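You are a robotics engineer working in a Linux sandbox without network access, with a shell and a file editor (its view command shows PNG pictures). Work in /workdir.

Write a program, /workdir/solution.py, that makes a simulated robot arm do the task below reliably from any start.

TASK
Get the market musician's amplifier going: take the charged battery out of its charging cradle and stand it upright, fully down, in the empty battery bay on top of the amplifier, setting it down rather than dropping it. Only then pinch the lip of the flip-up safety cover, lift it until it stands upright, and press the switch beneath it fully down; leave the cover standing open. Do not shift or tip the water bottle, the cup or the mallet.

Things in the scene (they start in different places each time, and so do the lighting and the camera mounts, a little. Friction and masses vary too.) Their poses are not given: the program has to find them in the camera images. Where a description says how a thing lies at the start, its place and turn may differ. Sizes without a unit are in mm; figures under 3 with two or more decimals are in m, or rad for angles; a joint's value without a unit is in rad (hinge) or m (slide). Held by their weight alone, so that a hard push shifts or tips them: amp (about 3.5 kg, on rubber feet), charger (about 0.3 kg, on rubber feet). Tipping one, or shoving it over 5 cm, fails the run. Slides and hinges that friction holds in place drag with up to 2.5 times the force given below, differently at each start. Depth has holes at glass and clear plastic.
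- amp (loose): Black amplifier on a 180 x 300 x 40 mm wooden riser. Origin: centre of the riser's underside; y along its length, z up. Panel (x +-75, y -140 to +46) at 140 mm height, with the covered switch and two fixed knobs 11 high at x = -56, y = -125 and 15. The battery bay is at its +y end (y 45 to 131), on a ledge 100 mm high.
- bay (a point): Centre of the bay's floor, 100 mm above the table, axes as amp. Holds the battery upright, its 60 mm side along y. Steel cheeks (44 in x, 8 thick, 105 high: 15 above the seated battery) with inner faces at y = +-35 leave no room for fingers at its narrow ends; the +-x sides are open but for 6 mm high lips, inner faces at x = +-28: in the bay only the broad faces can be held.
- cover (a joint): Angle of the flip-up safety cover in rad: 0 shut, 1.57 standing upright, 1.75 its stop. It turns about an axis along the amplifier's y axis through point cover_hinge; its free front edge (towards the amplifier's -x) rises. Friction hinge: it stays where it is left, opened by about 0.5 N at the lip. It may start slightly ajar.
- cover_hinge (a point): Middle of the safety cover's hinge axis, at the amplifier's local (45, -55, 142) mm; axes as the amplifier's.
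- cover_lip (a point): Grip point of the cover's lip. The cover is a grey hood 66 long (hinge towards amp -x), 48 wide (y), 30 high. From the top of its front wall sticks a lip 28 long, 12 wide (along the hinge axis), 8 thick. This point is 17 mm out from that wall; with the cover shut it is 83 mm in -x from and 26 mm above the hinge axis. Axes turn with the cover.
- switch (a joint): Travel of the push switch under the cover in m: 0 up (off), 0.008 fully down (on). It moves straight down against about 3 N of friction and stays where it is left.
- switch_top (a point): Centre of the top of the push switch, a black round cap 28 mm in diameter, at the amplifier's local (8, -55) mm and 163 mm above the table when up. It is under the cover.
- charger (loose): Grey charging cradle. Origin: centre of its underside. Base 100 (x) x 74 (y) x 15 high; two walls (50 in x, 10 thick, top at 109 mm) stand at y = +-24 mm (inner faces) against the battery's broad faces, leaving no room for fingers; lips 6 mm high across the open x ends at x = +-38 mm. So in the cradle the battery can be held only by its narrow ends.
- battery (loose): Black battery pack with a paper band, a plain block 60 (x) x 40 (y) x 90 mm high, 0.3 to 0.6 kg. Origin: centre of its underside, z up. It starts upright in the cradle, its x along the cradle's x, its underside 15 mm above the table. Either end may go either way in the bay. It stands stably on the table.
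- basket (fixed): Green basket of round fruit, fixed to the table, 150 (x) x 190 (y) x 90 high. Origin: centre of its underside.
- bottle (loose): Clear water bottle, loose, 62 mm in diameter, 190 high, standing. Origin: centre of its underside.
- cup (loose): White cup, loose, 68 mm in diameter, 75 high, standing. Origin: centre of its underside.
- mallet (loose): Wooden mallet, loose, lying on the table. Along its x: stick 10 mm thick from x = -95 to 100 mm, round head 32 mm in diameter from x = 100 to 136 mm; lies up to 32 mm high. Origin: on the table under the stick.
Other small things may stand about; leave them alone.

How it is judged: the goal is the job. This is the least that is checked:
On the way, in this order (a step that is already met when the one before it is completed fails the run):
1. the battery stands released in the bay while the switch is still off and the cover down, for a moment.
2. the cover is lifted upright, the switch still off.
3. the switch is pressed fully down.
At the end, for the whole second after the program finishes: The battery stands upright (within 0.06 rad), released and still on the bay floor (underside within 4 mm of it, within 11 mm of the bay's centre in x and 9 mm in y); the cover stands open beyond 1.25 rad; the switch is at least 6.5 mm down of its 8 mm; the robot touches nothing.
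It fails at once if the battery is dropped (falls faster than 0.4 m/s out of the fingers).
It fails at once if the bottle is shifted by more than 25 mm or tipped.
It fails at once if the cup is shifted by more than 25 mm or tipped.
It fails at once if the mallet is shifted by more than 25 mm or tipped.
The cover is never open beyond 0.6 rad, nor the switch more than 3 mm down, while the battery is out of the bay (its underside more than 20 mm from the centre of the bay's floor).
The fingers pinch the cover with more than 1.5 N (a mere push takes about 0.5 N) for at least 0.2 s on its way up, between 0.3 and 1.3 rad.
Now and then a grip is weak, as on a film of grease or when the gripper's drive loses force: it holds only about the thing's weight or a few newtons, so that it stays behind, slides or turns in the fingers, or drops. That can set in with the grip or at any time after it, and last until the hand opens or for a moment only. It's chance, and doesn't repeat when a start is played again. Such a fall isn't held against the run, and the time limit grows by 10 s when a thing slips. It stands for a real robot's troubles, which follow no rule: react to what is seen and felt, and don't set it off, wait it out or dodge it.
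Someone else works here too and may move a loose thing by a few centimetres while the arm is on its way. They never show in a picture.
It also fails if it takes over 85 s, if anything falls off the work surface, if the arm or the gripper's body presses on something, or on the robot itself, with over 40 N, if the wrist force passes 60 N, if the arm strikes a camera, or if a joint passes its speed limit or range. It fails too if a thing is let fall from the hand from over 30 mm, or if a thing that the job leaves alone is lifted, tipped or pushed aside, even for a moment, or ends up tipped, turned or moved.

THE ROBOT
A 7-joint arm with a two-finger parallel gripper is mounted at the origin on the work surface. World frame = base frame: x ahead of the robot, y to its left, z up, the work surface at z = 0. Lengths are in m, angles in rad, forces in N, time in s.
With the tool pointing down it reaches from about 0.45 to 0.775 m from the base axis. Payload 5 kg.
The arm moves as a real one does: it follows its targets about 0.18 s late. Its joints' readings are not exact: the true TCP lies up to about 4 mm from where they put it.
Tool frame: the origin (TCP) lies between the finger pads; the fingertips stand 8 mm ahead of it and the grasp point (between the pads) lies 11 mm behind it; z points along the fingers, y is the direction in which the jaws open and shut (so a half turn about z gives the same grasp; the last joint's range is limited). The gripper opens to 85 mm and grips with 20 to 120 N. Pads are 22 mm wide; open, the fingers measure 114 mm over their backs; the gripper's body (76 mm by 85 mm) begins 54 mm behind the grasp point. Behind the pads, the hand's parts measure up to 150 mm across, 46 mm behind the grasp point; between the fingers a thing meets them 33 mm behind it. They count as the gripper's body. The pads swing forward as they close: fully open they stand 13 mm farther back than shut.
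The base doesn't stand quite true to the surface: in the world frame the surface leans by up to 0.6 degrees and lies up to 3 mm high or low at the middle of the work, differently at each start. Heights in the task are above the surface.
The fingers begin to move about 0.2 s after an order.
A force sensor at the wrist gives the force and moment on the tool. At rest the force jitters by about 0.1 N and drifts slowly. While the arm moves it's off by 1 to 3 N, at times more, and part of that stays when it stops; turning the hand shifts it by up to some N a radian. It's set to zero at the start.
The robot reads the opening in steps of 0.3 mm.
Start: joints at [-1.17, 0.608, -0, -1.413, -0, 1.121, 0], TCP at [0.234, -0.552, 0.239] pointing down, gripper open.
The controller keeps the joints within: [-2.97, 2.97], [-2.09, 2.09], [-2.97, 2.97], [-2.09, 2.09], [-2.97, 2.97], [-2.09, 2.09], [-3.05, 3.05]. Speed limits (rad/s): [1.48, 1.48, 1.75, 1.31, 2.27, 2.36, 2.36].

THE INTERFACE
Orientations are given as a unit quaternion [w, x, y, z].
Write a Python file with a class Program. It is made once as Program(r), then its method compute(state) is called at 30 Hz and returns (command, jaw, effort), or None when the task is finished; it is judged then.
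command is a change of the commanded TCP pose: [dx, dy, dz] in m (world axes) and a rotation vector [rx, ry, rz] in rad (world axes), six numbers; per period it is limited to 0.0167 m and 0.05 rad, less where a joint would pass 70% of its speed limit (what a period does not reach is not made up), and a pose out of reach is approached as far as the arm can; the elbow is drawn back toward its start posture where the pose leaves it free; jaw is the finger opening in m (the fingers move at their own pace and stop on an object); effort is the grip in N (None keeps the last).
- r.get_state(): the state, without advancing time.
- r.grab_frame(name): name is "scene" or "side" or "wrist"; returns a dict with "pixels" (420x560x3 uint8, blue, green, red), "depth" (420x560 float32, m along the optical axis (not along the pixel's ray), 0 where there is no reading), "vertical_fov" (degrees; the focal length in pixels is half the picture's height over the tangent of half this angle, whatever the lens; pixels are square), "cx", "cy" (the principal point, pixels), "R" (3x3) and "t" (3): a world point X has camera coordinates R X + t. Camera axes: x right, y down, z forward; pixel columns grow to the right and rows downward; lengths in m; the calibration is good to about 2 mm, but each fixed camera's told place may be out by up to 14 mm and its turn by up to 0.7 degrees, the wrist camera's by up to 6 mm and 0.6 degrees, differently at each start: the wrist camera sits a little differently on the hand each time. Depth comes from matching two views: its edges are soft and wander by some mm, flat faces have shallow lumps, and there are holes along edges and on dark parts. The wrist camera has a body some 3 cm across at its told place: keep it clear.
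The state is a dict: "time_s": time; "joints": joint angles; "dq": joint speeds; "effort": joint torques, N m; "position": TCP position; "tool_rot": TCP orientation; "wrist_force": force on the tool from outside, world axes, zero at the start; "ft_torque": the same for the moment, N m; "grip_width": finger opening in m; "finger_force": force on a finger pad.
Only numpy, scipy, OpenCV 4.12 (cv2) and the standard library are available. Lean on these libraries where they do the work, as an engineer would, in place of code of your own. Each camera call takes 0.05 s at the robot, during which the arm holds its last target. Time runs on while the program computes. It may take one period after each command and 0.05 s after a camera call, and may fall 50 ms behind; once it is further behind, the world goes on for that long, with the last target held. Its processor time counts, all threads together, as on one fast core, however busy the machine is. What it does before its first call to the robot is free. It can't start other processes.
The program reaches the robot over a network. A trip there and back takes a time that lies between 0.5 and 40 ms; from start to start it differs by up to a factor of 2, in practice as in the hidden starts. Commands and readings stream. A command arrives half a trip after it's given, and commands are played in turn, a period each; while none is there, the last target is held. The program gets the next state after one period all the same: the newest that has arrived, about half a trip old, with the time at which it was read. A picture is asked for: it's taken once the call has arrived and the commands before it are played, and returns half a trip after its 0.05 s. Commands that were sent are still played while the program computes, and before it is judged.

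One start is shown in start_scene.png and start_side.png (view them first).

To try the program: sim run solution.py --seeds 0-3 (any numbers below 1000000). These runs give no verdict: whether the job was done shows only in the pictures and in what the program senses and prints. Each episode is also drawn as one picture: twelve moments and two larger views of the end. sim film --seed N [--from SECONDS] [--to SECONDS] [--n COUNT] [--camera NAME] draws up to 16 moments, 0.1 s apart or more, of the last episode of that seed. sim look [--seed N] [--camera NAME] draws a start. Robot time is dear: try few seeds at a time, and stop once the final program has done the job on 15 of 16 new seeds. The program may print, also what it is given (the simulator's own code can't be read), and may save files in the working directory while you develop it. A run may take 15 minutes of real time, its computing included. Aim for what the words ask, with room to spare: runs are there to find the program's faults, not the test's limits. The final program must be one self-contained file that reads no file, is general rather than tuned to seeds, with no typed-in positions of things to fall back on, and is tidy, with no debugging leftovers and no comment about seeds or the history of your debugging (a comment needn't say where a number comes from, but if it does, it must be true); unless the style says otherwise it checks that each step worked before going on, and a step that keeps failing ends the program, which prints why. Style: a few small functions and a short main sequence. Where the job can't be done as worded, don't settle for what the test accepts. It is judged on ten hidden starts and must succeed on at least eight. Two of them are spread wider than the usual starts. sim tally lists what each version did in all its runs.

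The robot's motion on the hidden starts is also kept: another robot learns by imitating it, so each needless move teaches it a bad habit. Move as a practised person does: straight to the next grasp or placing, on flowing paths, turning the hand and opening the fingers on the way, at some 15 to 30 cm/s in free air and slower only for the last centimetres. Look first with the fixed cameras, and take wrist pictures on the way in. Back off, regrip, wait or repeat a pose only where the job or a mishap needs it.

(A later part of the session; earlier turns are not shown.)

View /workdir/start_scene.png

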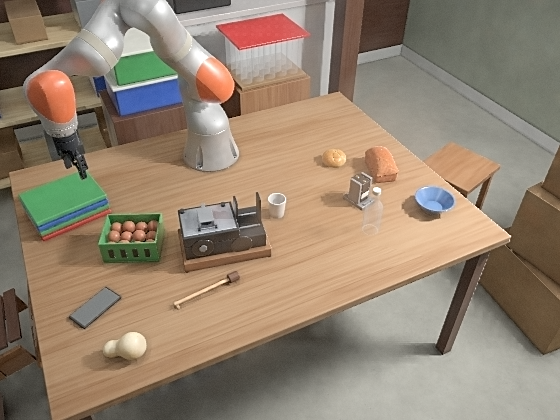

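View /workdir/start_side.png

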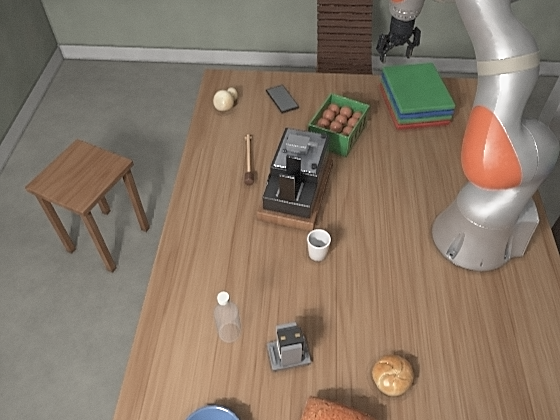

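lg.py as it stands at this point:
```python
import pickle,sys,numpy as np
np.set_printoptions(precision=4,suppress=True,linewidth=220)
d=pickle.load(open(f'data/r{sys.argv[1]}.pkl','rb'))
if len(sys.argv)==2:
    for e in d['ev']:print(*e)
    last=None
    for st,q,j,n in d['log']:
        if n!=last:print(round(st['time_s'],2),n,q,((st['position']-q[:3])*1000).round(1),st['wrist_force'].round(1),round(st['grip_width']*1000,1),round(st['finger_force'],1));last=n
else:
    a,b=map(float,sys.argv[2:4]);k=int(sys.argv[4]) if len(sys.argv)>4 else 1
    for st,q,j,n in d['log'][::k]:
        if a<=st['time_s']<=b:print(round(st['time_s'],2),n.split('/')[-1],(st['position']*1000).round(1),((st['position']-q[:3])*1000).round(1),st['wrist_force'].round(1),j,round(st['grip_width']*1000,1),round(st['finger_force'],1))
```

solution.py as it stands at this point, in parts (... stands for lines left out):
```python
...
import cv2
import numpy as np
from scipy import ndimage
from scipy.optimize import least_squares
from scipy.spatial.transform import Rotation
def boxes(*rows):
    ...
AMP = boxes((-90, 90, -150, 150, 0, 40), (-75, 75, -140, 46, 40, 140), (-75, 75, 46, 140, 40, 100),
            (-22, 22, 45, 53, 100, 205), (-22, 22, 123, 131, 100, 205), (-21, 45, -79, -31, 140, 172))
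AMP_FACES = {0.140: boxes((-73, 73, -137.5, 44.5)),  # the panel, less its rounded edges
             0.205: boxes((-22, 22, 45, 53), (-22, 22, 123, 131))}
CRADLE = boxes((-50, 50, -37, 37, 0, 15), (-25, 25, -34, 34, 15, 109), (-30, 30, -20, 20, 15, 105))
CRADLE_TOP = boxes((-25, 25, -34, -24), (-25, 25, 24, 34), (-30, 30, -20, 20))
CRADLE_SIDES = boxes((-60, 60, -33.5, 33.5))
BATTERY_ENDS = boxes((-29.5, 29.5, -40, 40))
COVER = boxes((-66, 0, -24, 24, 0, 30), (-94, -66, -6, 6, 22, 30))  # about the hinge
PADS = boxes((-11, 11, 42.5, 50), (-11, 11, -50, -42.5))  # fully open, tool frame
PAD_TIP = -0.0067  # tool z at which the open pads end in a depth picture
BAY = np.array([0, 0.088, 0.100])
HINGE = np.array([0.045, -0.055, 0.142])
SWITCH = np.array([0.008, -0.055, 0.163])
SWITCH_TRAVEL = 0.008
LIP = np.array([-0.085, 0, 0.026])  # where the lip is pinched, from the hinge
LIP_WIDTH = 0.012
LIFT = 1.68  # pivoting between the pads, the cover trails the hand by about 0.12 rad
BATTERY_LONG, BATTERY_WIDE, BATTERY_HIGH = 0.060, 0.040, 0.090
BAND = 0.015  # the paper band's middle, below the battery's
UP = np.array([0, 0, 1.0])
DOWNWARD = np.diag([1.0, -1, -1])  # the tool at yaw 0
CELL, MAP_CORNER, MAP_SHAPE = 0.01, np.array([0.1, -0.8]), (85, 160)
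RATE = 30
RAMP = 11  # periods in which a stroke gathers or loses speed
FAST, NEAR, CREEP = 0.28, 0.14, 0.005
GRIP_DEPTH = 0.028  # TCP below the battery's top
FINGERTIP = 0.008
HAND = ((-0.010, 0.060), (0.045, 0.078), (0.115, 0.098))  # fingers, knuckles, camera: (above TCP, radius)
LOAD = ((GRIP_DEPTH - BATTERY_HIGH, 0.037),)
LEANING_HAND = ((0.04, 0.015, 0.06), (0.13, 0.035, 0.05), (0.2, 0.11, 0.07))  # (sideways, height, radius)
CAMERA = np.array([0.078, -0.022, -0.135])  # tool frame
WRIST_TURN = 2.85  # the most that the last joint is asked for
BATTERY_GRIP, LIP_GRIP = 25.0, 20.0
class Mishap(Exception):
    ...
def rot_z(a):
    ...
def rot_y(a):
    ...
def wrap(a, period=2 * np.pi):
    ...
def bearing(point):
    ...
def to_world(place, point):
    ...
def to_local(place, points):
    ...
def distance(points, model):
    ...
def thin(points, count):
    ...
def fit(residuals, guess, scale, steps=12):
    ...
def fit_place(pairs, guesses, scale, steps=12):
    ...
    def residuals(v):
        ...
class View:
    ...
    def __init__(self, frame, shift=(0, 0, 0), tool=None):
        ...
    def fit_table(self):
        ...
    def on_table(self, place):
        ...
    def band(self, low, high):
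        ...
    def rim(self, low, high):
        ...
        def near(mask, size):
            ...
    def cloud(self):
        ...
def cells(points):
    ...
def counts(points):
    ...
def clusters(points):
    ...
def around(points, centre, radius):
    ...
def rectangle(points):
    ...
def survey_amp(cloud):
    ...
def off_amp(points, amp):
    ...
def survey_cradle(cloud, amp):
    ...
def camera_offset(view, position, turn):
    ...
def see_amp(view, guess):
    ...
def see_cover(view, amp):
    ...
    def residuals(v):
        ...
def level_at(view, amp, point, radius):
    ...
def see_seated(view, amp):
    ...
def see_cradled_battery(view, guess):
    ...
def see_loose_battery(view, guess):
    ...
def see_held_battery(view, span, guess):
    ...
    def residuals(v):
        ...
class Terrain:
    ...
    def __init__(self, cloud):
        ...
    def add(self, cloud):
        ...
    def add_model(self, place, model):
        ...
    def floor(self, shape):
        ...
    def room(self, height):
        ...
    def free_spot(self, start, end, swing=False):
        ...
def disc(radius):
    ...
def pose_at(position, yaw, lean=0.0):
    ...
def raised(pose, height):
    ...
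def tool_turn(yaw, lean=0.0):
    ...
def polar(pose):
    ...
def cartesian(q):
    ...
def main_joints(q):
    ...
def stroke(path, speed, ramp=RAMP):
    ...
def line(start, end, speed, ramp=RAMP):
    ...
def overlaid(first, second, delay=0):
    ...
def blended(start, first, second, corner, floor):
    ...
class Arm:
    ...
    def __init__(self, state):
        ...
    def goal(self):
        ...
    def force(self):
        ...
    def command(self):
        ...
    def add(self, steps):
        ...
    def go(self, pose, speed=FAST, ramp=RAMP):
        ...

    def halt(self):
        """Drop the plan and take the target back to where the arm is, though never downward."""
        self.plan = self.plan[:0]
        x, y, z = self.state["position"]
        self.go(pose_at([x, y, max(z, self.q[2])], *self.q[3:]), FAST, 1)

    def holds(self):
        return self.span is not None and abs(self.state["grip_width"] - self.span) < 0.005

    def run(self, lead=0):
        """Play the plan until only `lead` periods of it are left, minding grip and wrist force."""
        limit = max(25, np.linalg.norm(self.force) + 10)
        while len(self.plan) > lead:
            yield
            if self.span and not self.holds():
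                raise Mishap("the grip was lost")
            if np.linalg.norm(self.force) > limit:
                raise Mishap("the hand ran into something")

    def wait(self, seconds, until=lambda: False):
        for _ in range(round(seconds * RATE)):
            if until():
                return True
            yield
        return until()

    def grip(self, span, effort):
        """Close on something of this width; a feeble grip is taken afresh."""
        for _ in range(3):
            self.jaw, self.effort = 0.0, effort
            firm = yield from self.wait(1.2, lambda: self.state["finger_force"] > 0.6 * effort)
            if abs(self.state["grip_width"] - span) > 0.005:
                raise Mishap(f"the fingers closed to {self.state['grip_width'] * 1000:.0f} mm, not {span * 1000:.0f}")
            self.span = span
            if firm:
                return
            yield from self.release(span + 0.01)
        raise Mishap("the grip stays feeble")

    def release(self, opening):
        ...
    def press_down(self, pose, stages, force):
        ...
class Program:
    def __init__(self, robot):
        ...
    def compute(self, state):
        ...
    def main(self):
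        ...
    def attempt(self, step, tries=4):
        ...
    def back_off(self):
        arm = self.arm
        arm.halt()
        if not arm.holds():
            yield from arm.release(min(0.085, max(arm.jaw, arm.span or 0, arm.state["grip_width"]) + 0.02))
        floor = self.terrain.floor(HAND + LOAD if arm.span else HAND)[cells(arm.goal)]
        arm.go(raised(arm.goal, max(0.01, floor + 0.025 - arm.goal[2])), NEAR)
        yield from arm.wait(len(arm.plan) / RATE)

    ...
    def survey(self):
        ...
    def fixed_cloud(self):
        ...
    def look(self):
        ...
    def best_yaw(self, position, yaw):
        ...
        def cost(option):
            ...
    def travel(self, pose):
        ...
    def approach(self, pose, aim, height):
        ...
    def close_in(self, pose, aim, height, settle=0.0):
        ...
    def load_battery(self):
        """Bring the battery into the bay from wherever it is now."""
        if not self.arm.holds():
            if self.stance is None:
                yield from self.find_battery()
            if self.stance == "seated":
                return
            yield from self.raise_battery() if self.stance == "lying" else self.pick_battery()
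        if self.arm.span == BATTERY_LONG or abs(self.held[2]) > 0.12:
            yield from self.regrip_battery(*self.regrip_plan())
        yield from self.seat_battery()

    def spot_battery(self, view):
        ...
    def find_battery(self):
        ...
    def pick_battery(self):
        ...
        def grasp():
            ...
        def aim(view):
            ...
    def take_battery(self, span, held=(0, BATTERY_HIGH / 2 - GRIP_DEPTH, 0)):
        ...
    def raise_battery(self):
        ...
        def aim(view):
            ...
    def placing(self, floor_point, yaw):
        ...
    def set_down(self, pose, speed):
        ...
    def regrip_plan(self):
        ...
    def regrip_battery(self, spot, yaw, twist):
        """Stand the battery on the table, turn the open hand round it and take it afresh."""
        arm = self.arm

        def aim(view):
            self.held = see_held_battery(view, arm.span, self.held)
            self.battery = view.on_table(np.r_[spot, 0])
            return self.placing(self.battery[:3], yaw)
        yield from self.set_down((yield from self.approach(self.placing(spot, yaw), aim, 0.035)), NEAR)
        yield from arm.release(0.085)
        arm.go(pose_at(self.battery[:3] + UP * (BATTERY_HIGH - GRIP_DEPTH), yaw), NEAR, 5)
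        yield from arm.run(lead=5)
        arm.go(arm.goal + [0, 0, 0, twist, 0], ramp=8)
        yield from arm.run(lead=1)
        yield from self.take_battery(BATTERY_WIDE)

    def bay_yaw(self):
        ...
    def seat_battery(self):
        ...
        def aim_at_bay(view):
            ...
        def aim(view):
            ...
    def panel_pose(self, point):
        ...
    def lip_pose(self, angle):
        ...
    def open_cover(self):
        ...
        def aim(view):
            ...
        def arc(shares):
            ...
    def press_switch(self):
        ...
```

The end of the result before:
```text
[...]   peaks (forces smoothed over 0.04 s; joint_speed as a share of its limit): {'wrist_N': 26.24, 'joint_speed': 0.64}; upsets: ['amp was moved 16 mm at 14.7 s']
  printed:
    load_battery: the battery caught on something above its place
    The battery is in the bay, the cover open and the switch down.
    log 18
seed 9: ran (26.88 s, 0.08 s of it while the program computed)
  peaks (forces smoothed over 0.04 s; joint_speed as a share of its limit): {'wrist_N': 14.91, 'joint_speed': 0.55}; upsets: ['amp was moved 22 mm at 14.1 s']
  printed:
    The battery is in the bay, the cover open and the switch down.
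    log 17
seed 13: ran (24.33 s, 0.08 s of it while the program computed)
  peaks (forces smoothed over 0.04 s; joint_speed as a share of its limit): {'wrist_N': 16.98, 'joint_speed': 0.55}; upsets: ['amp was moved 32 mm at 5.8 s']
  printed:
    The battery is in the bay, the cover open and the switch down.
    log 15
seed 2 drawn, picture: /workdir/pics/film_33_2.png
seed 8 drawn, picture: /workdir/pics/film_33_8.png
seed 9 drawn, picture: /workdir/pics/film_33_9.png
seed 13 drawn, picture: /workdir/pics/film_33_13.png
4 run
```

```bash
cd /workdir; python3 lg.py 18 | grep -E "see_amp|see_held|seat|back"; python3 lg.py 18 14.2 15.4; python3 lg.py 16 11.7 13.8 2; python3 lg.py 15 | grep -v see_
```

```text
8.05 see_held_battery [0.0002 0.0171 0.0001] 0.003
12.9417 see_held_battery [-0.     0.017 -0.002] 0.004
12.9417 see_amp [0.5353 0.1586 0.0021 0.1866] 0.004
13.4417 see_held_battery [-0.0001  0.017  -0.0004] 0.004
13.4417 see_amp [0.5348 0.1583 0.002  0.1823] 0.004
14.6667 see_amp [0.535  0.1591 0.0019 0.1799] 0.004
16.6 see_held_battery [-0.      0.0171 -0.0004] 0.004
16.6 see_amp [0.5194 0.1555 0.0021 0.1847] 0.008
17.125 see_held_battery [-0.      0.0171 -0.0009] 0.004
17.125 see_amp [0.5194 0.1555 0.002  0.1839] 0.004
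18.3583 see_amp [0.5197 0.1563 0.0019 0.1822] 0.008
21.9167 see_amp [0.5191 0.1548 0.0015 0.1828] 0.005
22.5167 see_amp [0.519  0.155  0.0012 0.1857] 0.008
26.3833 see_amp [0.5196 0.1541 0.0012 0.185 ] 0.008
29.15 see_amp [0.5197 0.1543 0.0013 0.1856] 0.007
11.51 load_battery/seat_battery/approach/run [ 0.385   0.365   0.0639 -0.2322  0.    ] [ 0.  0. -0.] [ 1.3 -0.5  3.4] 39.6 28.4
12.94 load_battery/seat_battery/close_in/run [ 0.5165  0.2385  0.2968 -1.3528  0.    ] [-27.   33.8  -2.5] [ 1.   0.2 -5. ] 39.6 27.2
14.5 load_battery/seat_battery/close_in/wait [ 0.5189  0.2448  0.1733 -1.3885  0.    ] [ 0.  -0.  16.9] [-0.   0.4 -5.2] 39.6 27.2
14.67 load_battery/seat_battery/set_down/press_down/wait [ 0.5189  0.2449  0.173  -1.3887  0.    ] [-0.2 -0.2  4.2] [-0.3  0.4 -5.4] 39.6 27.2
15.2 back_off/wait [ 0.5192  0.2455  0.17   -1.3909  0.    ] [ 0.  -0.  -0.1] [-3.  -0.4 10.8] 39.6 29.0
16.43 load_battery/seat_battery/approach/run [ 0.5192  0.2455  0.2921 -1.3909  0.    ] [ 0.1  0.1 -8.4] [-0.3  0.6 -3.9] 39.6 27.3
16.6 load_battery/seat_battery/close_in/run [ 0.5192  0.2456  0.296  -1.3909  0.    ] [-0.1 -0.1 -5.7] [-0.1  0.4 -4.6] 39.6 27.3
18.19 load_battery/seat_battery/close_in/wait [ 0.5033  0.242   0.1733 -1.3869  0.    ] [ 0. -0. 17.] [-0.6 -0.1 -5.3] 39.6 27.3
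18.36 load_battery/seat_battery/set_down/press_down/wait [ 0.5034  0.2421  0.173  -1.387   0.    ] [-0.2 -0.2  4.2] [-0.3  0.6 -5.4] 39.6 27.3
19.55 load_battery/seat_battery/release/wait [ 0.5036  0.2428  0.164  -1.3886  0.    ] [0. 0. 0.] [-2.1 -0.5  4.9] 39.6 28.2
19.88 load_battery/seat_battery/run [ 0.5036  0.2428  0.1641 -1.3886  0.    ] [ 0.   0.  -0.1] [-0.3  0.6  0.2] 55.5 0.0
14.2 run [518.9 244.8 229.3] [ 0.1 -0.  29.4] [-0.4  0.3 -4.2] 0.0 39.6 27.2
14.23 run [518.9 244.8 224.9] [ 0.1 -0.  29.5] [-0.   0.3 -4.6] 0.0 39.6 27.2
14.27 run [518.9 244.8 220.5] [ 0.1 -0.  29.5] [-0.   0.6 -4.6] 0.0 39.6 27.2
14.3 run [518.9 244.8 216. ] [ 0.1 -0.  29.3] [ 0.2  0.8 -4.4] 0.0 39.6 27.2
14.33 run [518.9 244.8 211.6] [ 0.1  0.  28.7] [ 0.2  0.6 -4.1] 0.0 39.6 27.2
14.37 run [518.9 244.8 207.1] [ 0.1 -0.  27.5] [ 0.1  1.2 -4.8] 0.0 39.6 27.2
14.4 run [518.9 244.8 202.7] [ 0.1  0.  25.7] [ 0.   0.7 -4.8] 0.0 39.6 27.2
14.43 run [518.9 244.8 198.3] [ 0.1 -0.  23.2] [ 0.1  0.4 -5.1] 0.0 39.6 27.2
14.47 run [518.9 244.8 194.1] [ 0.  -0.  20.2] [ 0.2  0.8 -5.1] 0.0 39.6 27.2
14.5 wait [518.9 244.8 190.2] [ 0.  -0.  16.9] [-0.   0.4 -5.2] 0.0 39.6 27.2
14.53 wait [518.8 244.7 186.6] [-0.  -0.  13.6] [-0.1  0.7 -5.4] 0.0 39.6 27.2
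14.57 wait [518.8 244.7 183.5] [-0.1 -0.1 10.5] [-0.6  0.9 -5.8] 0.0 39.6 27.2
14.6 wait [518.8 244.7 180.9] [-0.1 -0.1  7.9] [-0.   0.7 -5.7] 0.0 39.6 27.2
14.63 wait [518.7 244.7 178.8] [-0.1 -0.1  5.8] [-0.2  0.4 -5.9] 0.0 39.6 27.2
14.67 wait [518.7 244.7 177.2] [-0.2 -0.2  4.2] [-0.3  0.4 -5.4] 0.0 39.6 27.2
14.77 wait [518.7 244.7 174.4] [-0.3 -0.4  1.6] [-0.1  0.4 -5.4] 0.0 39.6 27.2
14.8 wait [518.7 244.7 174. ] [-0.5 -0.6  1.5] [-0.1  0.4 -5. ] 0.0 39.6 27.2
14.83 wait [518.7 244.7 173.6] [-0.6 -0.8  1.6] [-0.3  0.4 -5. ] 0.0 39.6 27.2
14.87 wait [518.8 244.8 173.4] [-0.6 -0.9  1.8] [-0.3  0.4 -5. ] 0.0 39.6 27.2
14.9 wait [518.8 244.8 173.1] [-0.5 -0.8  2. ] [-0.4  0.3 -4.8] 0.0 39.6 27.2
14.93 wait [518.9 244.9 172.9] [-0.4 -0.7  2.2] [-0.3  0.4 -4.7] 0.0 39.6 27.2
14.97 wait [518.9 245.1 172.6] [-0.4 -0.5  2.3] [-0.2  0.6 -4.6] 0.0 39.6 27.2
15.0 wait [519.  245.2 172.3] [-0.3 -0.4  2.4] [-0.4  0.4 -4.4] 0.0 39.6 27.2
15.03 wait [519.1 245.3 171.9] [-0.3 -0.3  2.5] [-0.3  0.5 -4.4] 0.0 39.6 27.2
15.07 wait [519.1 245.4 171.6] [-0.2 -0.3  2.6] [-0.   0.4 -4.6] 0.0 39.6 27.2
15.1 wait [519.1 245.4 171.2] [-0.2 -0.2  2.6] [-0.1  0.4 -4.6] 0.0 39.6 27.2
15.13 wait [519.1 245.5 170.8] [-0.2 -0.2  2.6] [-0.1  0.5 -4.4] 0.0 39.6 27.2
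15.17 wait [519.1 245.5 170.3] [-0.2 -0.1  2.7] [-0.   0.5 -4.4] 0.0 39.6 27.2
15.2 wait [519.2 245.5 170. ] [ 0.  -0.  -0.1] [-3.  -0.4 10.8] 0.0 39.6 29.0
15.23 wait [519.2 245.6 169.8] [ 0.1  0.1 -0.4] [-6.3 -1.9 22. ] 0.0 39.6 30.2
15.27 wait [519.3 245.6 169.7] [ 0.1  0.1 -1.1] [-8.3 -2.5 30.1] 0.0 39.6 31.1
15.3 wait [519.3 245.6 169.8] [ 0.1  0.1 -2.3] [-7.5 -2.5 25.5] 0.0 39.6 30.8
15.33 wait [519.3 245.6 169.9] [ 0.1  0.1 -4.1] [-6.  -1.9 17.8] 0.0 39.6 30.0
15.37 wait [519.2 245.6 170. ] [ 0.1  0.  -6.6] [-2.8 -0.8  7.3] 0.0 39.6 28.8
15.4 wait [519.2 245.5 170.2] [ 0.1  0.  -9.7] [ 0.2  0.6 -5.3] 0.0 39.6 27.4
11.75 run [686.5 142.7 206.6] [ 0.1  0.  26.4] [ 0.3 -0.  -3.1] 0.0 39.6 26.7
11.82 run [686.5 142.7 197.9] [ 0.  -0.  22.2] [-0.  -0.6 -3.4] 0.0 39.6 26.7
11.88 wait [686.5 142.7 189.9] [-0.  -0.  15.9] [-0.  -0.8 -4.1] 0.0 39.6 26.7
11.95 wait [686.4 142.7 183.4] [-0.1 -0.   9.8] [ 0.1 -0.3 -3.7] 0.0 39.6 26.7
12.02 wait [686.3 142.7 178.9] [-0.1 -0.   5.3] [-0.2 -0.4 -4.6] 0.0 39.6 26.7
12.15 run [686.3 142.7 174.9] [-0.4  0.1  1.3] [-0.1 -0.  -3.9] 0.0 39.6 26.7
12.22 run [686.4 142.7 174.2] [-2.   0.8  0.6] [-0.  -0.3 -3.6] 0.0 39.6 26.7
12.28 run [686.5 142.5 173.8] [-5.5  2.5  0.2] [-0.5 -0.3 -3.5] 0.0 39.6 26.7
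12.35 run [687.4 142.2 173.7] [-9.5  4.6  0. ] [-0.6  0.  -3.4] 0.0 39.6 26.7
12.42 run [689.5 141.2 173.6] [-11.2   5.5  -0. ] [-0.9  0.1 -3.3] 0.0 39.6 26.7
12.48 wait [692.7 139.7 173.5] [-9.6  4.8 -0.1] [-0.2 -0.7 -3.6] 0.0 39.6 26.7
12.55 wait [696.1 138.  173.5] [-6.4  3.2 -0.1] [ 0.3 -0.8 -3.6] 0.0 39.6 26.7
12.62 wait [698.8 136.6 173.4] [-3.7  1.8 -0.2] [ 0.4 -1.  -3.4] 0.0 39.6 26.7
12.74 wait [701.3 135.3 173.4] [-1.3  0.5 -0. ] [ 0.2 -0.4 -3.3] 0.0 39.6 26.7
12.81 wait [701.8 135.  173.4] [-0.9  0.3  0.6] [-0.2 -0.3 -3.3] 0.0 39.6 26.7
12.88 wait [702.2 134.9 173.3] [-0.7  0.2  1.4] [-0.4 -0.2 -3.1] 0.0 39.6 26.7
12.94 wait [702.4 134.8 173. ] [-0.4  0.1  2. ] [-0.2 -0.4 -3.2] 0.0 39.6 26.7
13.01 wait [702.5 134.7 172.4] [-0.3  0.1  2.3] [-0.2 -0.2 -3.4] 0.0 39.6 26.7
13.07 wait [702.6 134.7 171.7] [-0.2  0.   2.4] [-0.  -0.4 -3.3] 0.0 39.6 26.7
13.14 wait [702.6 134.7 170.9] [-0.2  0.   2.5] [-0.2 -0.4 -3.2] 0.0 39.6 26.7
13.21 wait [702.7 134.7 170.1] [-0.1 -0.   2.6] [-0.3 -0.5 -3.5] 0.0 39.6 26.7
13.28 wait [702.7 134.6 169.2] [-0.1 -0.   2.6] [-0.2 -0.  -3.2] 0.0 39.6 26.7
13.34 wait [702.7 134.6 168.4] [-0.1 -0.   2.2] [-0.1 -0.4 -3.5] 0.0 39.6 26.7
13.41 wait [702.7 134.6 167.5] [-0.1 -0.   1.7] [-0.2 -0.5 -3.6] 0.0 39.6 26.7
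13.47 wait [702.7 134.6 166.8] [-0.1 -0.   1.3] [-0.2 -0.4 -3.5] 0.0 39.6 26.7
13.54 wait [702.7 134.6 166.3] [-0.1 -0.   1.1] [-0.5 -0.3 -3.4] 0.0 39.6 26.7
13.61 wait [702.7 134.6 165.8] [-0.1 -0.   1. ] [-0.3 -0.5 -3.5] 0.0 39.6 26.7
13.68 wait [702.7 134.6 165.6] [0. 0. 0.] [-1.9 -1.4  3.4] 0.062 39.6 27.4
13.74 wait [702.7 134.6 165.5] [ 0.  -0.  -0.1] [-3.4 -1.9  7.5] 0.062 39.6 27.8
0.0 survey_cradle [ 0.5666 -0.3498  0.      2.2885] 0.044
0.0 camera_offset [ 0.0003 -0.0037  0.0034] 0.012
0.0 load_battery/pick_battery/approach/run [ 0.2342 -0.5524  0.2393 -1.1695  0.    ] [-0.1 -0.   0. ] [0. 0. 0.] 85.5 0.0
1.9 load_battery/pick_battery/close_in/run [ 0.5612 -0.3559  0.1978  0.6809  0.    ] [-36.8 -38.3   5.5] [ 0.5 -2.   0.3] 80.1 0.0
2.7 load_battery/pick_battery/run [ 0.574  -0.355   0.1285  0.7467  0.    ] [-1.9  1.3 17.4] [ 1.7 -0.5 -0.8] 80.1 0.0
3.47 load_battery/pick_battery [ 0.5744 -0.3551  0.0782  0.728   0.    ] [-0.   0.1  7.9] [ 1.  -0.3 -0.7] 80.1 0.0
3.5 load_battery/pick_battery/take_battery/grip/wait [ 0.5744 -0.3551  0.0782  0.728   0.    ] [-0.1  0.1  5.9] [ 0.5 -0.3 -0.8] 80.1 0.0
3.87 load_battery/regrip_battery/approach/run [ 0.5744 -0.3551  0.0783  0.728   0.    ] [0.  0.  0.2] [-1.   0.3  6.2] 59.7 26.4
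5.2 load_battery/regrip_battery/set_down/press_down/wait [ 0.6346 -0.1967  0.105   0.4931  0.    ] [-10.3 -39.4  49.3] [ 2.   1.  -2.7] 59.7 27.8
6.3 load_battery/regrip_battery/release/wait [ 0.635  -0.1949  0.0633  0.4906  0.    ] [0. 0. 0.] [-1.5  0.6  5.5] 59.7 28.7
6.67 load_battery/regrip_battery/run [ 0.635  -0.1949  0.0633  0.4895  0.    ] [ 0.  0. -0.] [ 0.9 -0.5  0.2] 79.2 0.0
8.03 load_battery/regrip_battery/take_battery/grip/wait [ 0.635  -0.195   0.0631 -1.0802  0.    ] [-0.1  0.  -0.1] [ 0.4 -0.1  0.3] 84.9 0.0
8.6 load_battery/seat_battery/approach/run [ 0.635  -0.195   0.0632 -1.0802  0.    ] [ 0. -0. -0.] [-0.2  1.5  2.6] 39.6 26.5
10.37 load_battery/seat_battery/close_in/run [ 0.6886  0.1537  0.2969 -1.7053  0.    ] [  3.6 -52.7  -0.9] [ 0.7 -0.  -2.6] 39.6 25.8
12.03 load_battery/seat_battery/close_in/wait [ 0.6774  0.1311  0.1737 -1.7063  0.    ] [-0.  -0.  16.9] [ 0.9  0.6 -5.1] 39.6 25.8
12.2 load_battery/seat_battery/set_down/press_down/wait [ 0.6774  0.1312  0.1734 -1.7057  0.    ] [-0.1 -0.2  4.2] [ 0.5  0.8 -4.2] 39.6 25.8
13.43 load_battery/seat_battery/release/wait [ 0.677   0.1328  0.1642 -1.6991  0.    ] [0. 0. 0.] [-1.1 -0.4  2.5] 39.6 26.3
13.77 load_battery/seat_battery/run [ 0.677   0.1328  0.1643 -1.6991  0.    ] [-0.  -0.  -0.1] [0.6 0.5 0.3] 55.5 0.0
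14.27 open_cover/approach/run [ 0.677   0.1327  0.2337 -1.6987  0.    ] [  0.2   0.1 -30.4] [0.4 0.6 0.3] 62.0 0.0
15.73 open_cover/close_in/run [ 0.6208 -0.0012  0.2455 -0.1646  0.    ] [10.5 19.2 -0.8] [ 0.3 -0.3  0.1] 34.0 0.0
16.37 open_cover/run [ 0.6193 -0.0052  0.2023 -0.1283  0.    ] [ 0.1  0.5 15.9] [ 0.6 -0.6 -0.5] 34.0 0.0
17.0 open_cover/grip/wait [ 0.6191 -0.0047  0.1721 -0.1275  0.    ] [-0.  0.  7.] [ 0.6 -0.4 -0.7] 34.0 0.0
17.4 open_cover/run [ 0.6191 -0.0047  0.1721 -0.1275  0.    ] [-0.   0.3  0.1] [0.3 5.2 0.7] 11.3 25.1
19.2 open_cover/release/wait [ 0.7374 -0.0199  0.2252 -0.1275  0.    ] [-5.6  0.1  2.2] [-0.9 -7.   8.9] 11.3 24.8
19.5 open_cover/run [ 0.7373 -0.0199  0.2252 -0.1275  0.    ] [-0.3 -0.1  0.1] [ 0.7 -0.2 -0.1] 22.1 0.0
20.27 press_switch/press_down/wait [ 0.6662 -0.0107  0.2325 -0.1275  0.    ] [17.3 -2.  -1.5] [-0.3 -0.5  0. ] 28.0 0.0
22.37 press_switch/wait [ 0.6663 -0.0119  0.1652 -0.1285  0.    ] [ 0.   0.  -0.1] [-2.9 -0.2 13.4] 0.0 6.6
22.97  [ 0.6663 -0.0119  0.2371 -0.1285  0.    ] [  0.4  -0.  -15.1] [ 0.7 -0.2  1.4] 0.0 0.0
```

```bash
cd /workdir; cat > inj.py <<'E'

_D = Program
class Program(_D):
    left=None
    def compute(s, st):
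        c=super().compute(st)
        if c is None: return c
        n=s.log[-1][3]
        if s.left is None and 'regrip_battery/approach' in n and np.linalg.norm(st['position'][:2]-s.battery[:2])>0.11: s.left=3
        if s.left:
            s.left-=1; return c[0],0.085,c[2]
        return c
E
cat solution.py devtail.py inj.py > devi.py; sim run devi.py --seeds 0
```

```text
seed 0: stopped at 5.60 s: the force at the wrist passed 60 N (5.6 s, 0.07 s of it while the program computed)
  peaks (forces smoothed over 0.04 s; joint_speed as a share of its limit): {'wrist_N': 62.67, 'joint_speed': 0.39}
  printed:
    load_battery: the battery caught on something above its place
seed 0 drawn, picture: /workdir/pics/film_34_0.png
1 run
```

```bash
cd /workdir; sim film --seed 0 --from 4.5 --to 5.6 --n 12 --camera wrist
```

```text
picture: /workdir/pics/part_0_0.png
```

View /workdir/pics/part_0_0.png

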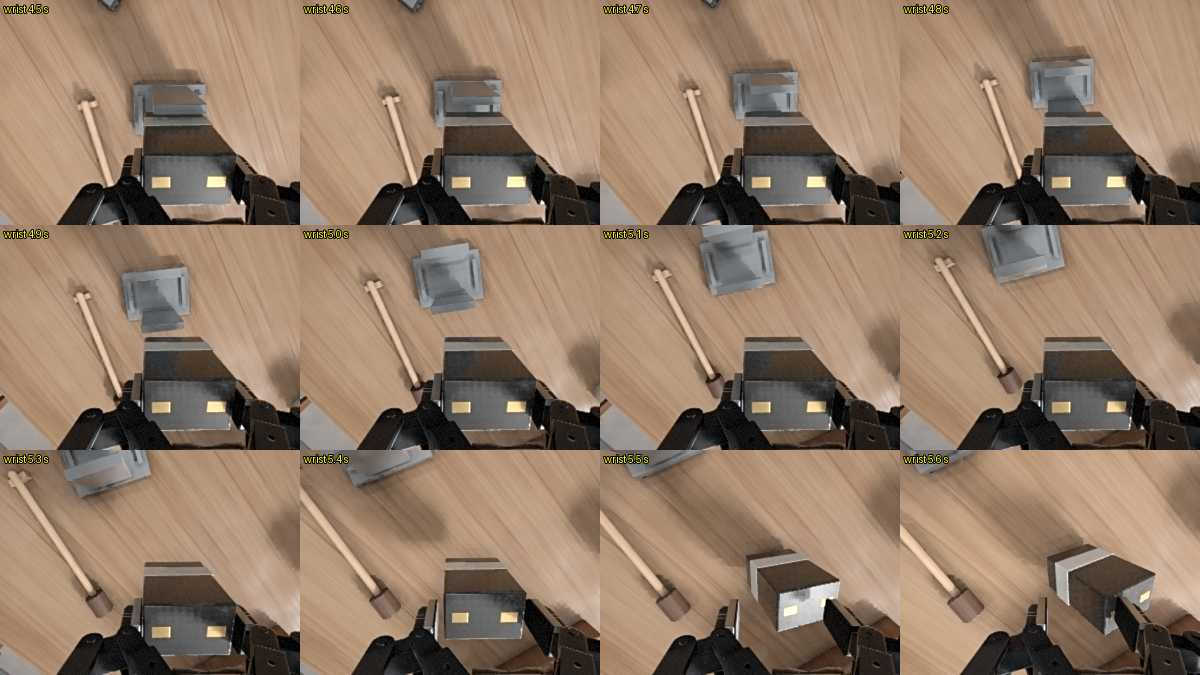

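```bash
cd /workdir; python3 - <<'E'
s=open('solution.py').read()
def rep(a,b):
    global s
    assert a in s,a
    s=s.replace(a,b)
rep('''    def run(self, lead=0):''','''    def tick(self):
        """Let one period pass, minding the grip."""
        yield
        if self.span and (not self.holds() or self.state["finger_force"] < 0.3):
            raise Mishap("the grip was lost")

    def run(self, lead=0):''')
rep('''            yield
            if self.span and not self.holds():
                raise Mishap("the grip was lost")
''','''            yield from self.tick()
''')
rep('''                return True
            yield
''','''                return True
            yield from self.tick()
''')
rep('''        arm = self.arm
        arm.halt()
        if not arm.holds():
            yield from arm.release(min(0.085, max(arm.jaw, arm.span or 0, arm.state["grip_width"]) + 0.02))
        floor = self.terrain.floor(HAND + LOAD if arm.span else HAND)[cells(arm.goal)]
        arm.go(raised(arm.goal, max(0.01, floor + 0.025 - arm.goal[2])), NEAR)
        yield from arm.wait(len(arm.plan) / RATE)
''','''        """Stop and rise clear of things, with the fingers open unless they still hold the battery."""
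        arm = self.arm
        span, arm.span = arm.span, None
        arm.halt()
        yield from arm.wait(0.15)
        loaded = span in (BATTERY_LONG, BATTERY_WIDE) and abs(arm.state["grip_width"] - span) < 0.005
        if not loaded:
            yield from arm.release(min(0.085, max(arm.jaw, span or 0, arm.state["grip_width"]) + 0.02))
        floor = self.terrain.floor(HAND + LOAD if loaded else HAND)[cells(arm.goal)]
        arm.go(raised(arm.goal, max(0.01, floor + 0.025 - arm.goal[2])), NEAR)
        yield from arm.wait(len(arm.plan) / RATE)
        arm.span = span if loaded else None
''')
rep('''        if not self.arm.holds():
            if self.stance is None:''','''        if self.arm.span is None:
            if self.stance is None:''')
rep('''    def holds(self):
        return self.span is not None and abs(self.state["grip_width"] - self.span) < 0.005
''','''    def spans(self, width):
        return abs(self.state["grip_width"] - width) < 0.005
''')
rep("not self.holds() or","not self.spans(self.span) or")
rep('and abs(arm.state["grip_width"] - span) < 0.005','and arm.spans(span)')
rep('if abs(self.state["grip_width"] - span) > 0.005:','if not self.spans(span):')
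open('solution.py','w').write(s)
E
sed -i 's/>0.11/>0.055/' inj.py; cat solution.py devtail.py inj.py > devi.py; sim run devi.py --seeds 0,11
```

```text
seed 0: ran (38.48 s, 0.07 s of it while the program computed)
  peaks (forces smoothed over 0.04 s; joint_speed as a share of its limit): {'wrist_N': 42.59, 'joint_speed': 0.55}
  printed:
    load_battery: the grip was lost
    The battery is in the bay, the cover open and the switch down.
    log 20
seed 11: ran (27.98 s, 0.07 s of it while the program computed)
  peaks (forces smoothed over 0.04 s; joint_speed as a share of its limit): {'wrist_N': 19.75, 'joint_speed': 0.56}
  printed:
    load_battery: the grip was lost
    The battery is in the bay, the cover open and the switch down.
    log 19
seed 0 drawn, picture: /workdir/pics/film_36_0.png
seed 11 drawn, picture: /workdir/pics/film_36_11.png
2 run
```

```bash
cd /workdir; python3 lg.py 20 | grep -v -E "see_amp|open_cover|see_cover"; python3 lg.py 19 | head -24; sim film --seed 0 --from 5 --to 24 --n 16 --camera scene
```

View /workdir/pics/film_36_0.png

```text
0.0 survey_cradle [ 0.5908 -0.3823  0.     -0.3438] 0.04
0.0 camera_offset [ 0.003  -0.0025  0.0013] 0.012
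1.95 see_cradled_battery [ 0.6045 -0.3926  0.0202  2.7444] 0.008
2.75 see_cradled_battery [ 0.6053 -0.3931  0.0198  2.7398] 0.012
6.2667 see_cradled_battery None 0.0
6.2667 see_loose_battery (array([ 0.5566, -0.1725,  0.0039,  2.0434]), 0.06) 0.01
7.3667 see_cradled_battery None 0.0
7.3667 see_loose_battery (array([ 0.5579, -0.1702,  0.0051,  2.0506]), 0.06) 0.008
8.1667 see_cradled_battery None 0.004
8.1667 see_loose_battery (array([ 0.5581, -0.1694,  0.005 ,  2.0224]), 0.06) 0.01
17.55 see_held_battery [0.0134 0.0139 0.7797] 0.002
24.05 see_held_battery [-0.0015  0.0161 -0.0024] 0.007
24.5167 see_held_battery [-0.0014  0.0161 -0.0028] 0.005
0.0 load_battery/pick_battery/approach/run/tick [ 0.2342 -0.5524  0.2393 -1.1702  0.    ] [-0.1 -0.   0. ] [0. 0. 0.] 85.5 0.0
1.95 load_battery/pick_battery/close_in/run/tick [ 0.5849 -0.3878  0.1977 -1.9008  0.    ] [-38.4 -32.8   5.1] [ 2.2 -0.5 -0.6] 80.1 0.0
2.75 load_battery/pick_battery/run/tick [ 0.6045 -0.3926  0.1324 -1.9682  0.    ] [-3.3  2.4 15.6] [ 1.5 -0.4 -1.1] 80.1 0.0
3.52 load_battery/pick_battery [ 0.6053 -0.3931  0.0818 -1.9726  0.    ] [-0.   0.   7.4] [ 1.2 -0.4 -1.3] 80.1 0.0
3.55 load_battery/pick_battery/take_battery/grip/wait/tick [ 0.6053 -0.3931  0.0818 -1.9726  0.    ] [-0.1  0.   5.4] [ 1.2 -0.9 -1.3] 80.1 0.0
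3.9 load_battery/regrip_battery/approach/run/tick [ 0.6053 -0.3931  0.0819 -1.9726  0.    ] [ 0.  -0.   0.2] [ 0.7 -0.7  4.4] 59.7 26.5
5.17 back_off/wait/tick [ 0.6271 -0.2325  0.1565 -2.2705  0.    ] [ -1.3 -40.2  29. ] [ 0.9 -2.4  1.3] 62.0 0.0
5.3 back_off/release/wait/tick [ 0.6265 -0.2593  0.1758 -2.2705  0.    ] [ 0.6 14.3 -9. ] [ 2.   3.7 -4.2] 67.6 0.0
5.83 back_off/wait/tick [ 0.6258 -0.2727  0.1856 -2.2705  0.    ] [ 0.   0.5 -0.4] [ 1.5 -1.2 -0.2] 81.5 0.0
6.27 load_battery/raise_battery/pick_battery/approach/run/tick [ 0.6257 -0.2727  0.1955 -2.27    0.    ] [ 0.  -0.  -3.4] [ 1.1 -1.4 -0. ] 84.9 0.0
7.37 load_battery/raise_battery/pick_battery/close_in/run/tick [ 0.559  -0.1755  0.1572 -1.1363  0.    ] [ 15.3 -19.5   8.1] [0.7 0.2 0.1] 60.0 0.0
8.17 load_battery/raise_battery/pick_battery/run/tick [ 0.5579 -0.1701  0.0873 -1.0934  0.    ] [-0.2 -0.7 16.5] [-0.8  0.1 -0.4] 60.0 0.0
8.93 load_battery/raise_battery/pick_battery [ 0.5581 -0.1694  0.037  -1.1192  0.    ] [-0.   0.   7.4] [-0.9  0.1 -0.7] 60.0 0.0
8.97 load_battery/raise_battery/pick_battery/take_battery/grip/wait/tick [ 0.5581 -0.1694  0.037  -1.1192  0.    ] [-0.1  0.   5.5] [-0.5 -0.5 -0.5] 60.0 0.0
9.32 load_battery/raise_battery/approach/run/tick [ 0.5581 -0.1694  0.0371 -1.1192  0.    ] [ 0.1 -0.   0.2] [-2.4  0.4  9.1] 39.6 26.4
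10.55 load_battery/raise_battery/set_down/press_down/wait/tick [ 0.4064 -0.2843  0.0771 -2.1751  0.    ] [29.3 15.6 16.7] [ 0.8 -1.6 -1.3] 39.6 25.6
12.08 load_battery/raise_battery/release/wait/tick [ 0.4049 -0.285   0.0363 -2.184   0.    ] [0. 0. 0.] [-3.9  1.7 28.5] 39.6 28.9
12.58 load_battery/raise_battery/run/tick [ 0.4049 -0.285   0.0363 -2.184   0.0002] [ 0. -0. -0.] [ 1.4 -0.9  0.1] 79.8 0.0
14.25 load_battery/raise_battery/take_battery/grip/wait/tick [ 0.4177 -0.267   0.0341 -2.184   0.7854] [-0.7 -0.6 -0.3] [ 1.4 -1.  -1.4] 84.9 0.0
14.78 load_battery/raise_battery/regrip_battery/approach/run/tick [ 0.4177 -0.267   0.0342 -2.184   0.7852] [ 0.  -0.  -0.1] [3.6 3.1 8.6] 39.6 21.1
17.55 load_battery/raise_battery/regrip_battery/set_down/press_down/wait/tick [ 0.4051 -0.2848  0.1018 -2.184  -0.7679] [ 0.6  1.6 -1.8] [ 1.2 -0.9 -2.8] 39.6 29.5
18.88 load_battery/raise_battery/regrip_battery/release/wait/tick [ 0.4048 -0.2853  0.0663 -2.184  -0.7797] [0. 0. 0.] [-0.5 -2.3  4.8] 39.6 30.2
19.38 load_battery/raise_battery/regrip_battery/run/tick [ 0.4048 -0.2853  0.0663 -2.184  -0.778 ] [-0.  0. -0.] [ 1.2 -1.2  1.2] 79.8 0.0
20.88 load_battery/raise_battery/regrip_battery/take_battery/grip/wait/tick [ 0.405  -0.285   0.0648 -2.184   0.    ] [-0.4  0.5 -0.6] [ 1.8 -0.4 -0. ] 84.9 0.0
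21.42 load_battery/seat_battery/approach/run/tick [ 0.405  -0.285   0.0649 -2.184   0.    ] [ 0.1 -0.1 -0.1] [-1.7  1.3 20.4] 39.6 16.2
24.05 load_battery/seat_battery/close_in/run/tick [ 0.661   0.2106  0.2969 -1.6864  0.    ] [ -1.5 -50.9  -0.4] [ 0.4  0.7 -3.6] 39.6 25.7
25.57 load_battery/seat_battery/close_in/wait/tick [ 0.6726  0.2096  0.1784 -1.6688  0.    ] [-0.   0.  15.9] [ 1.3 -0.5 -4.2] 39.6 25.7
25.74 load_battery/seat_battery/set_down/press_down/wait/tick [ 0.6725  0.2096  0.178  -1.6686  0.    ] [-0.  -0.1  3.9] [ 0.6  0.  -3.6] 39.6 25.7
26.9 load_battery/seat_battery/release/wait/tick [ 0.6711  0.2101  0.1689 -1.6662  0.    ] [0. 0. 0.] [-1.2 -1.6  3.4] 39.6 26.4
27.23 load_battery/seat_battery/run/tick [ 0.6711  0.2101  0.169  -1.6662  0.    ] [ 0.  -0.  -0.1] [ 0.7 -0.3 -0. ] 56.6 0.0
33.69 press_switch/press_down/wait/tick [ 0.6636  0.0687  0.2388 -0.0946  0.    ] [16.5 -1.2 -1.4] [-2.2 -0.3  0.3] 28.0 0.0
36.49 press_switch/wait/tick [ 0.664   0.0679  0.1685 -0.0936  0.    ] [ 0.   0.  -0.1] [-5.4 -0.6 14.2] 0.0 7.0
37.12  [ 0.6639  0.0679  0.2438 -0.0936  0.    ] [  0.4   0.  -13.3] [-2.  -1.   2.1] 0.0 0.0
0.0 survey_cradle [ 0.3608  0.4089  0.     -0.458 ] 0.044
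0.0 camera_offset [ 0.0045 -0.0019  0.0001] 0.012
4.7417 see_cradled_battery [0.3696 0.4165 0.0118 2.6827] 0.008
5.575 see_cradled_battery [0.3687 0.4179 0.012  2.7108] 0.012
9.15 see_cradled_battery None 0.0
9.15 see_loose_battery (array([ 0.4349,  0.299 , -0.0023,  5.4033]), 0.09) 0.008
10.55 see_cradled_battery None 0.0
10.55 see_loose_battery (array([ 0.4337,  0.2982, -0.0024,  2.2345]), 0.09) 0.009
11.25 see_cradled_battery None 0.004
11.25 see_loose_battery (array([ 0.4332,  0.2985, -0.0027,  5.4053]), 0.09) 0.007
13.7917 see_held_battery [-0.0003  0.0176  0.0047] 0.007
13.7917 see_amp [ 0.5579 -0.0367  0.0005 -0.2697] 0.004
14.2917 see_held_battery [-0.0002  0.0177  0.0079] 0.007
14.2917 see_amp [ 0.5576 -0.0373  0.0005 -0.2696] 0.001
15.525 see_amp [ 0.5581 -0.0368 -0.0002 -0.2659] 0.004
19.2333 see_amp [ 0.5564 -0.0385 -0.0005 -0.2682] 0.004
19.2333 see_cover 0.013423062044722461 0.004
19.8667 see_amp [ 0.5561 -0.0381 -0.0008 -0.266 ] 0.008
19.8667 see_cover 0.013788738721362007 0.004
23.8 see_amp [ 0.5569 -0.04   -0.0008 -0.2686] 0.007
23.8 see_cover 1.5471979888363974 0.004
26.6083 see_amp [ 0.5565 -0.0395 -0.0008 -0.2655] 0.004
0.0 load_battery/pick_battery/approach/run/tick [ 0.2342 -0.5524  0.2393 -1.1698  0.    ] [-0.1 -0.  -0. ] [0. 0. 0.] 85.5 0.0
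4.74 load_battery/pick_battery/close_in/run/tick [0.3666 0.4042 0.2045 1.0973 0.    ] [ 36.8 -32.8  29.3] [-0.   1.8  1.1] 80.1 0.0
picture: /workdir/pics/part_1_0.png
```

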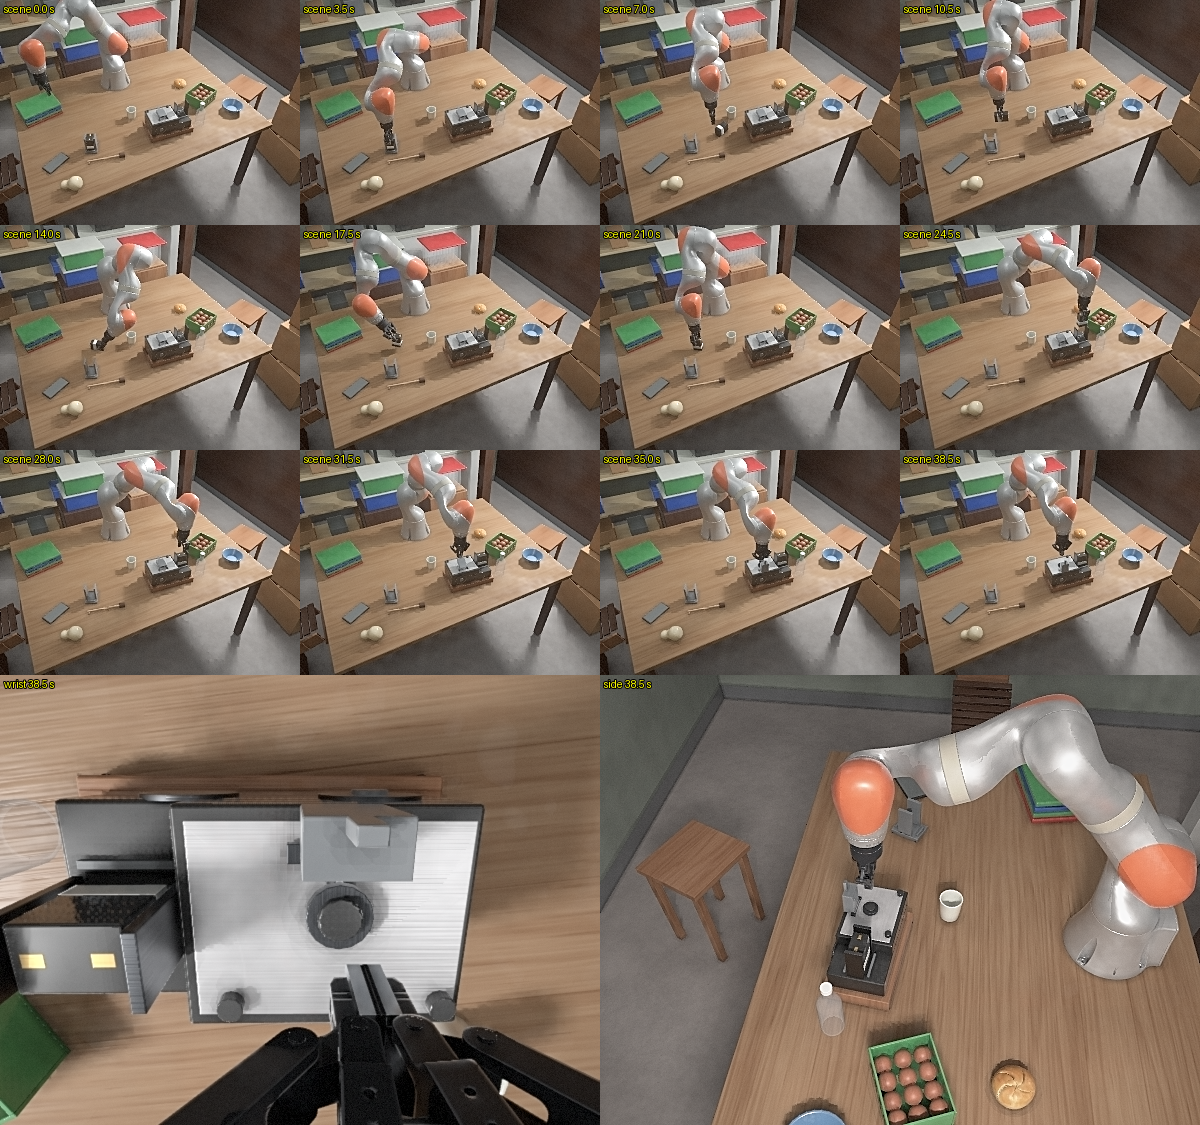

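```bash
cd /workdir; cat > t5.py <<'E'
import pickle,numpy as np,sys
np.set_printoptions(precision=2,suppress=True,linewidth=200)
L=np.array([1.48,1.48,1.75,1.31,2.27,2.36,2.36])
for k in range(int(sys.argv[1]),int(sys.argv[2])+1):
    d=pickle.load(open(f'data/r{k}.pkl','rb'));dq=np.array([abs(s['dq']) for s,*_ in d['log']])/L;J=np.array([s['joints'] for s,*_ in d['log']])
    i=dq.max(1).argmax();e=[np.abs(s['position']-q[:3]).max()*1000 for (s,q,j,n),(_,_,_,m) in zip(d['log'][1:],d['log']) if 'grip/' in m and 'grip/' not in n]
    F=np.array([np.linalg.norm(s['wrist_force']) for s,*_ in d['log']])
    print(k,dq.max(0),d['log'][i][0]['time_s'],d['log'][i][3][:30],'|q|',abs(J).max(0)[[2,3,5,6]],np.array(e),'F',round(F.max()),d['log'][F.argmax()][3][:40],'cover',[round(e[2],2) for e in d['ev'] if e[1]=='see_cover'][-1:])
E
python3 t5.py 0 20
```

```text
0 [0.33 0.21 0.16 0.39 0.13 0.25 0.51] 7.7833 load_battery/regrip_battery/ru |q| [0.25 1.41 1.42 2.02] [0.34 0.12] F 26 load_battery/regrip_battery/release/wait cover []
1 [0.33 0.27 0.18 0.58 0.16 0.33 0.55] 8.975 load_battery/regrip_battery/ap |q| [0.49 1.91 1.21 1.42] [0.25 0.1  0.24] F 43 load_battery/regrip_battery/release/wait cover [np.float64(1.47)]
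2 [0.37 0.28 0.18 0.55 0.16 0.32 0.56] 14.7083 open_cover/approach/run |q| [0.29 1.85 1.28 1.53] [0.27 0.05 0.11] F 23 press_switch/wait cover [np.float64(1.53)]
3 [0.3  0.43 0.15 0.44 0.12 0.21 0.55] 16.85 open_cover/approach/run |q| [0.36 1.67 1.3  1.91] [0.16 0.1  0.19] F 47 press_switch/wait cover [np.float64(1.54)]
4 [0.34 0.29 0.17 0.55 0.16 0.32 0.55] 9.5417 load_battery/seat_battery/appr |q| [0.29 1.86 1.43 2.03] [0.17 0.11 0.61] F 54 back_off/wait cover [np.float64(1.55)]
5 [0.35 0.26 0.17 0.47 0.14 0.29 0.56] 13.925 open_cover/approach/run |q| [0.28 1.68 1.4  1.86] [0.21 0.1  0.27] F 21 press_switch/wait cover [np.float64(1.53)]
6 [0.27 0.3  0.18 0.53 0.15 0.32 0.55] 17.1583 open_cover/approach/run |q| [0.28 1.78 1.31 2.5 ] [0.19 0.12 0.1 ] F 25 press_switch/wait cover [np.float64(1.54)]
7 [0.34 0.28 0.18 0.55 0.15 0.32 0.46] 9.5083 load_battery/seat_battery/appr |q| [0.3  1.86 1.44 2.03] [0.21 0.11] F 26 back_off/wait cover []
8 [0.3  0.46 0.15 0.47 0.12 0.26 0.51] 10.375 load_battery/regrip_battery/ru |q| [0.38 1.81 1.46 2.  ] [0.15 0.12] F 21 back_off/wait cover []
9 [0.35 0.3  0.18 0.55 0.15 0.33 0.52] 10.4 load_battery/seat_battery/appr |q| [0.28 1.85 1.43 1.85] [0.25 0.07 0.35] F 23 load_battery/regrip_battery/release/wait cover [np.float64(1.56)]
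10 [0.29 0.3  0.17 0.64 0.14 0.33 0.48] 7.9167 load_battery/regrip_battery/ap |q| [0.43 1.74 1.23 1.84] [0.17 0.06] F 18 load_battery/regrip_battery/release/wait cover []
11 [0.35 0.26 0.18 0.49 0.15 0.31 0.53] 19.9333 open_cover/approach/run |q| [0.29 1.85 1.37 1.92] [0.22 0.06 0.09] F 24 load_battery/regrip_battery/release/wait cover [np.float64(1.55)]
12 [0.34 0.45 0.15 0.46 0.12 0.22 0.52] 7.8667 load_battery/regrip_battery/ru |q| [0.24 1.77 1.31 1.84] [0.19 0.09] F 20 load_battery/seat_battery/approach/run cover []
13 [0.28 0.27 0.18 0.61 0.16 0.33 0.47] 12.4 load_battery/seat_battery/appr |q| [0.32 1.9  1.43 1.89] [0.19 0.06] F 27 load_battery/regrip_battery/release/wait cover []
14 [0.3  0.44 0.14 0.45 0.11 0.21 0.53] 27.4 open_cover/approach/run |q| [0.37 1.76 1.31 1.88] [0.13 0.12 0.05 0.65] F 22 press_switch/wait cover [np.float64(1.55)]
15 [0.31 0.24 0.16 0.48 0.12 0.25 0.55] 15.6333 open_cover/approach/run |q| [0.32 1.41 1.43 1.88] [0.21 0.05 0.28] F 19 press_switch/wait cover [np.float64(1.55)]
16 [0.35 0.27 0.17 0.54 0.15 0.31 0.55] 15.875 open_cover/approach/run |q| [0.28 1.74 1.43 2.02] [0.21 0.11 0.48] F 17 load_battery/regrip_battery/release/wait cover [np.float64(1.54)]
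17 [0.28 0.47 0.15 0.47 0.12 0.28 0.54] 18.2833 open_cover/approach/run |q| [0.37 1.81 1.45 1.97] [0.16 0.12 0.22] F 21 load_battery/seat_battery/approach/run cover [np.float64(1.55)]
18 [0.29 0.3  0.17 0.64 0.14 0.33 0.56] 7.8833 load_battery/regrip_battery/ap |q| [0.44 1.79 1.22 1.82] [0.21 0.05 0.35] F 31 back_off/wait cover [np.float64(1.55)]
19 [0.3  0.27 0.16 0.34 0.09 0.29 0.56] 19.1667 open_cover/approach/run/tick |q| [0.37 1.77 1.23 1.88] [0.1  0.16 0.66] F 22 press_switch/wait/tick cover [np.float64(1.55)]
20 [0.5  0.43 0.28 0.48 0.22 0.3  0.55] 29.0917 open_cover/approach/run/tick |q| [0.53 1.85 1.4  2.28] [0.22 0.2  0.1  0.08 0.11] F 49 load_battery/raise_battery/release/wait/ cover [np.float64(1.55)]
```

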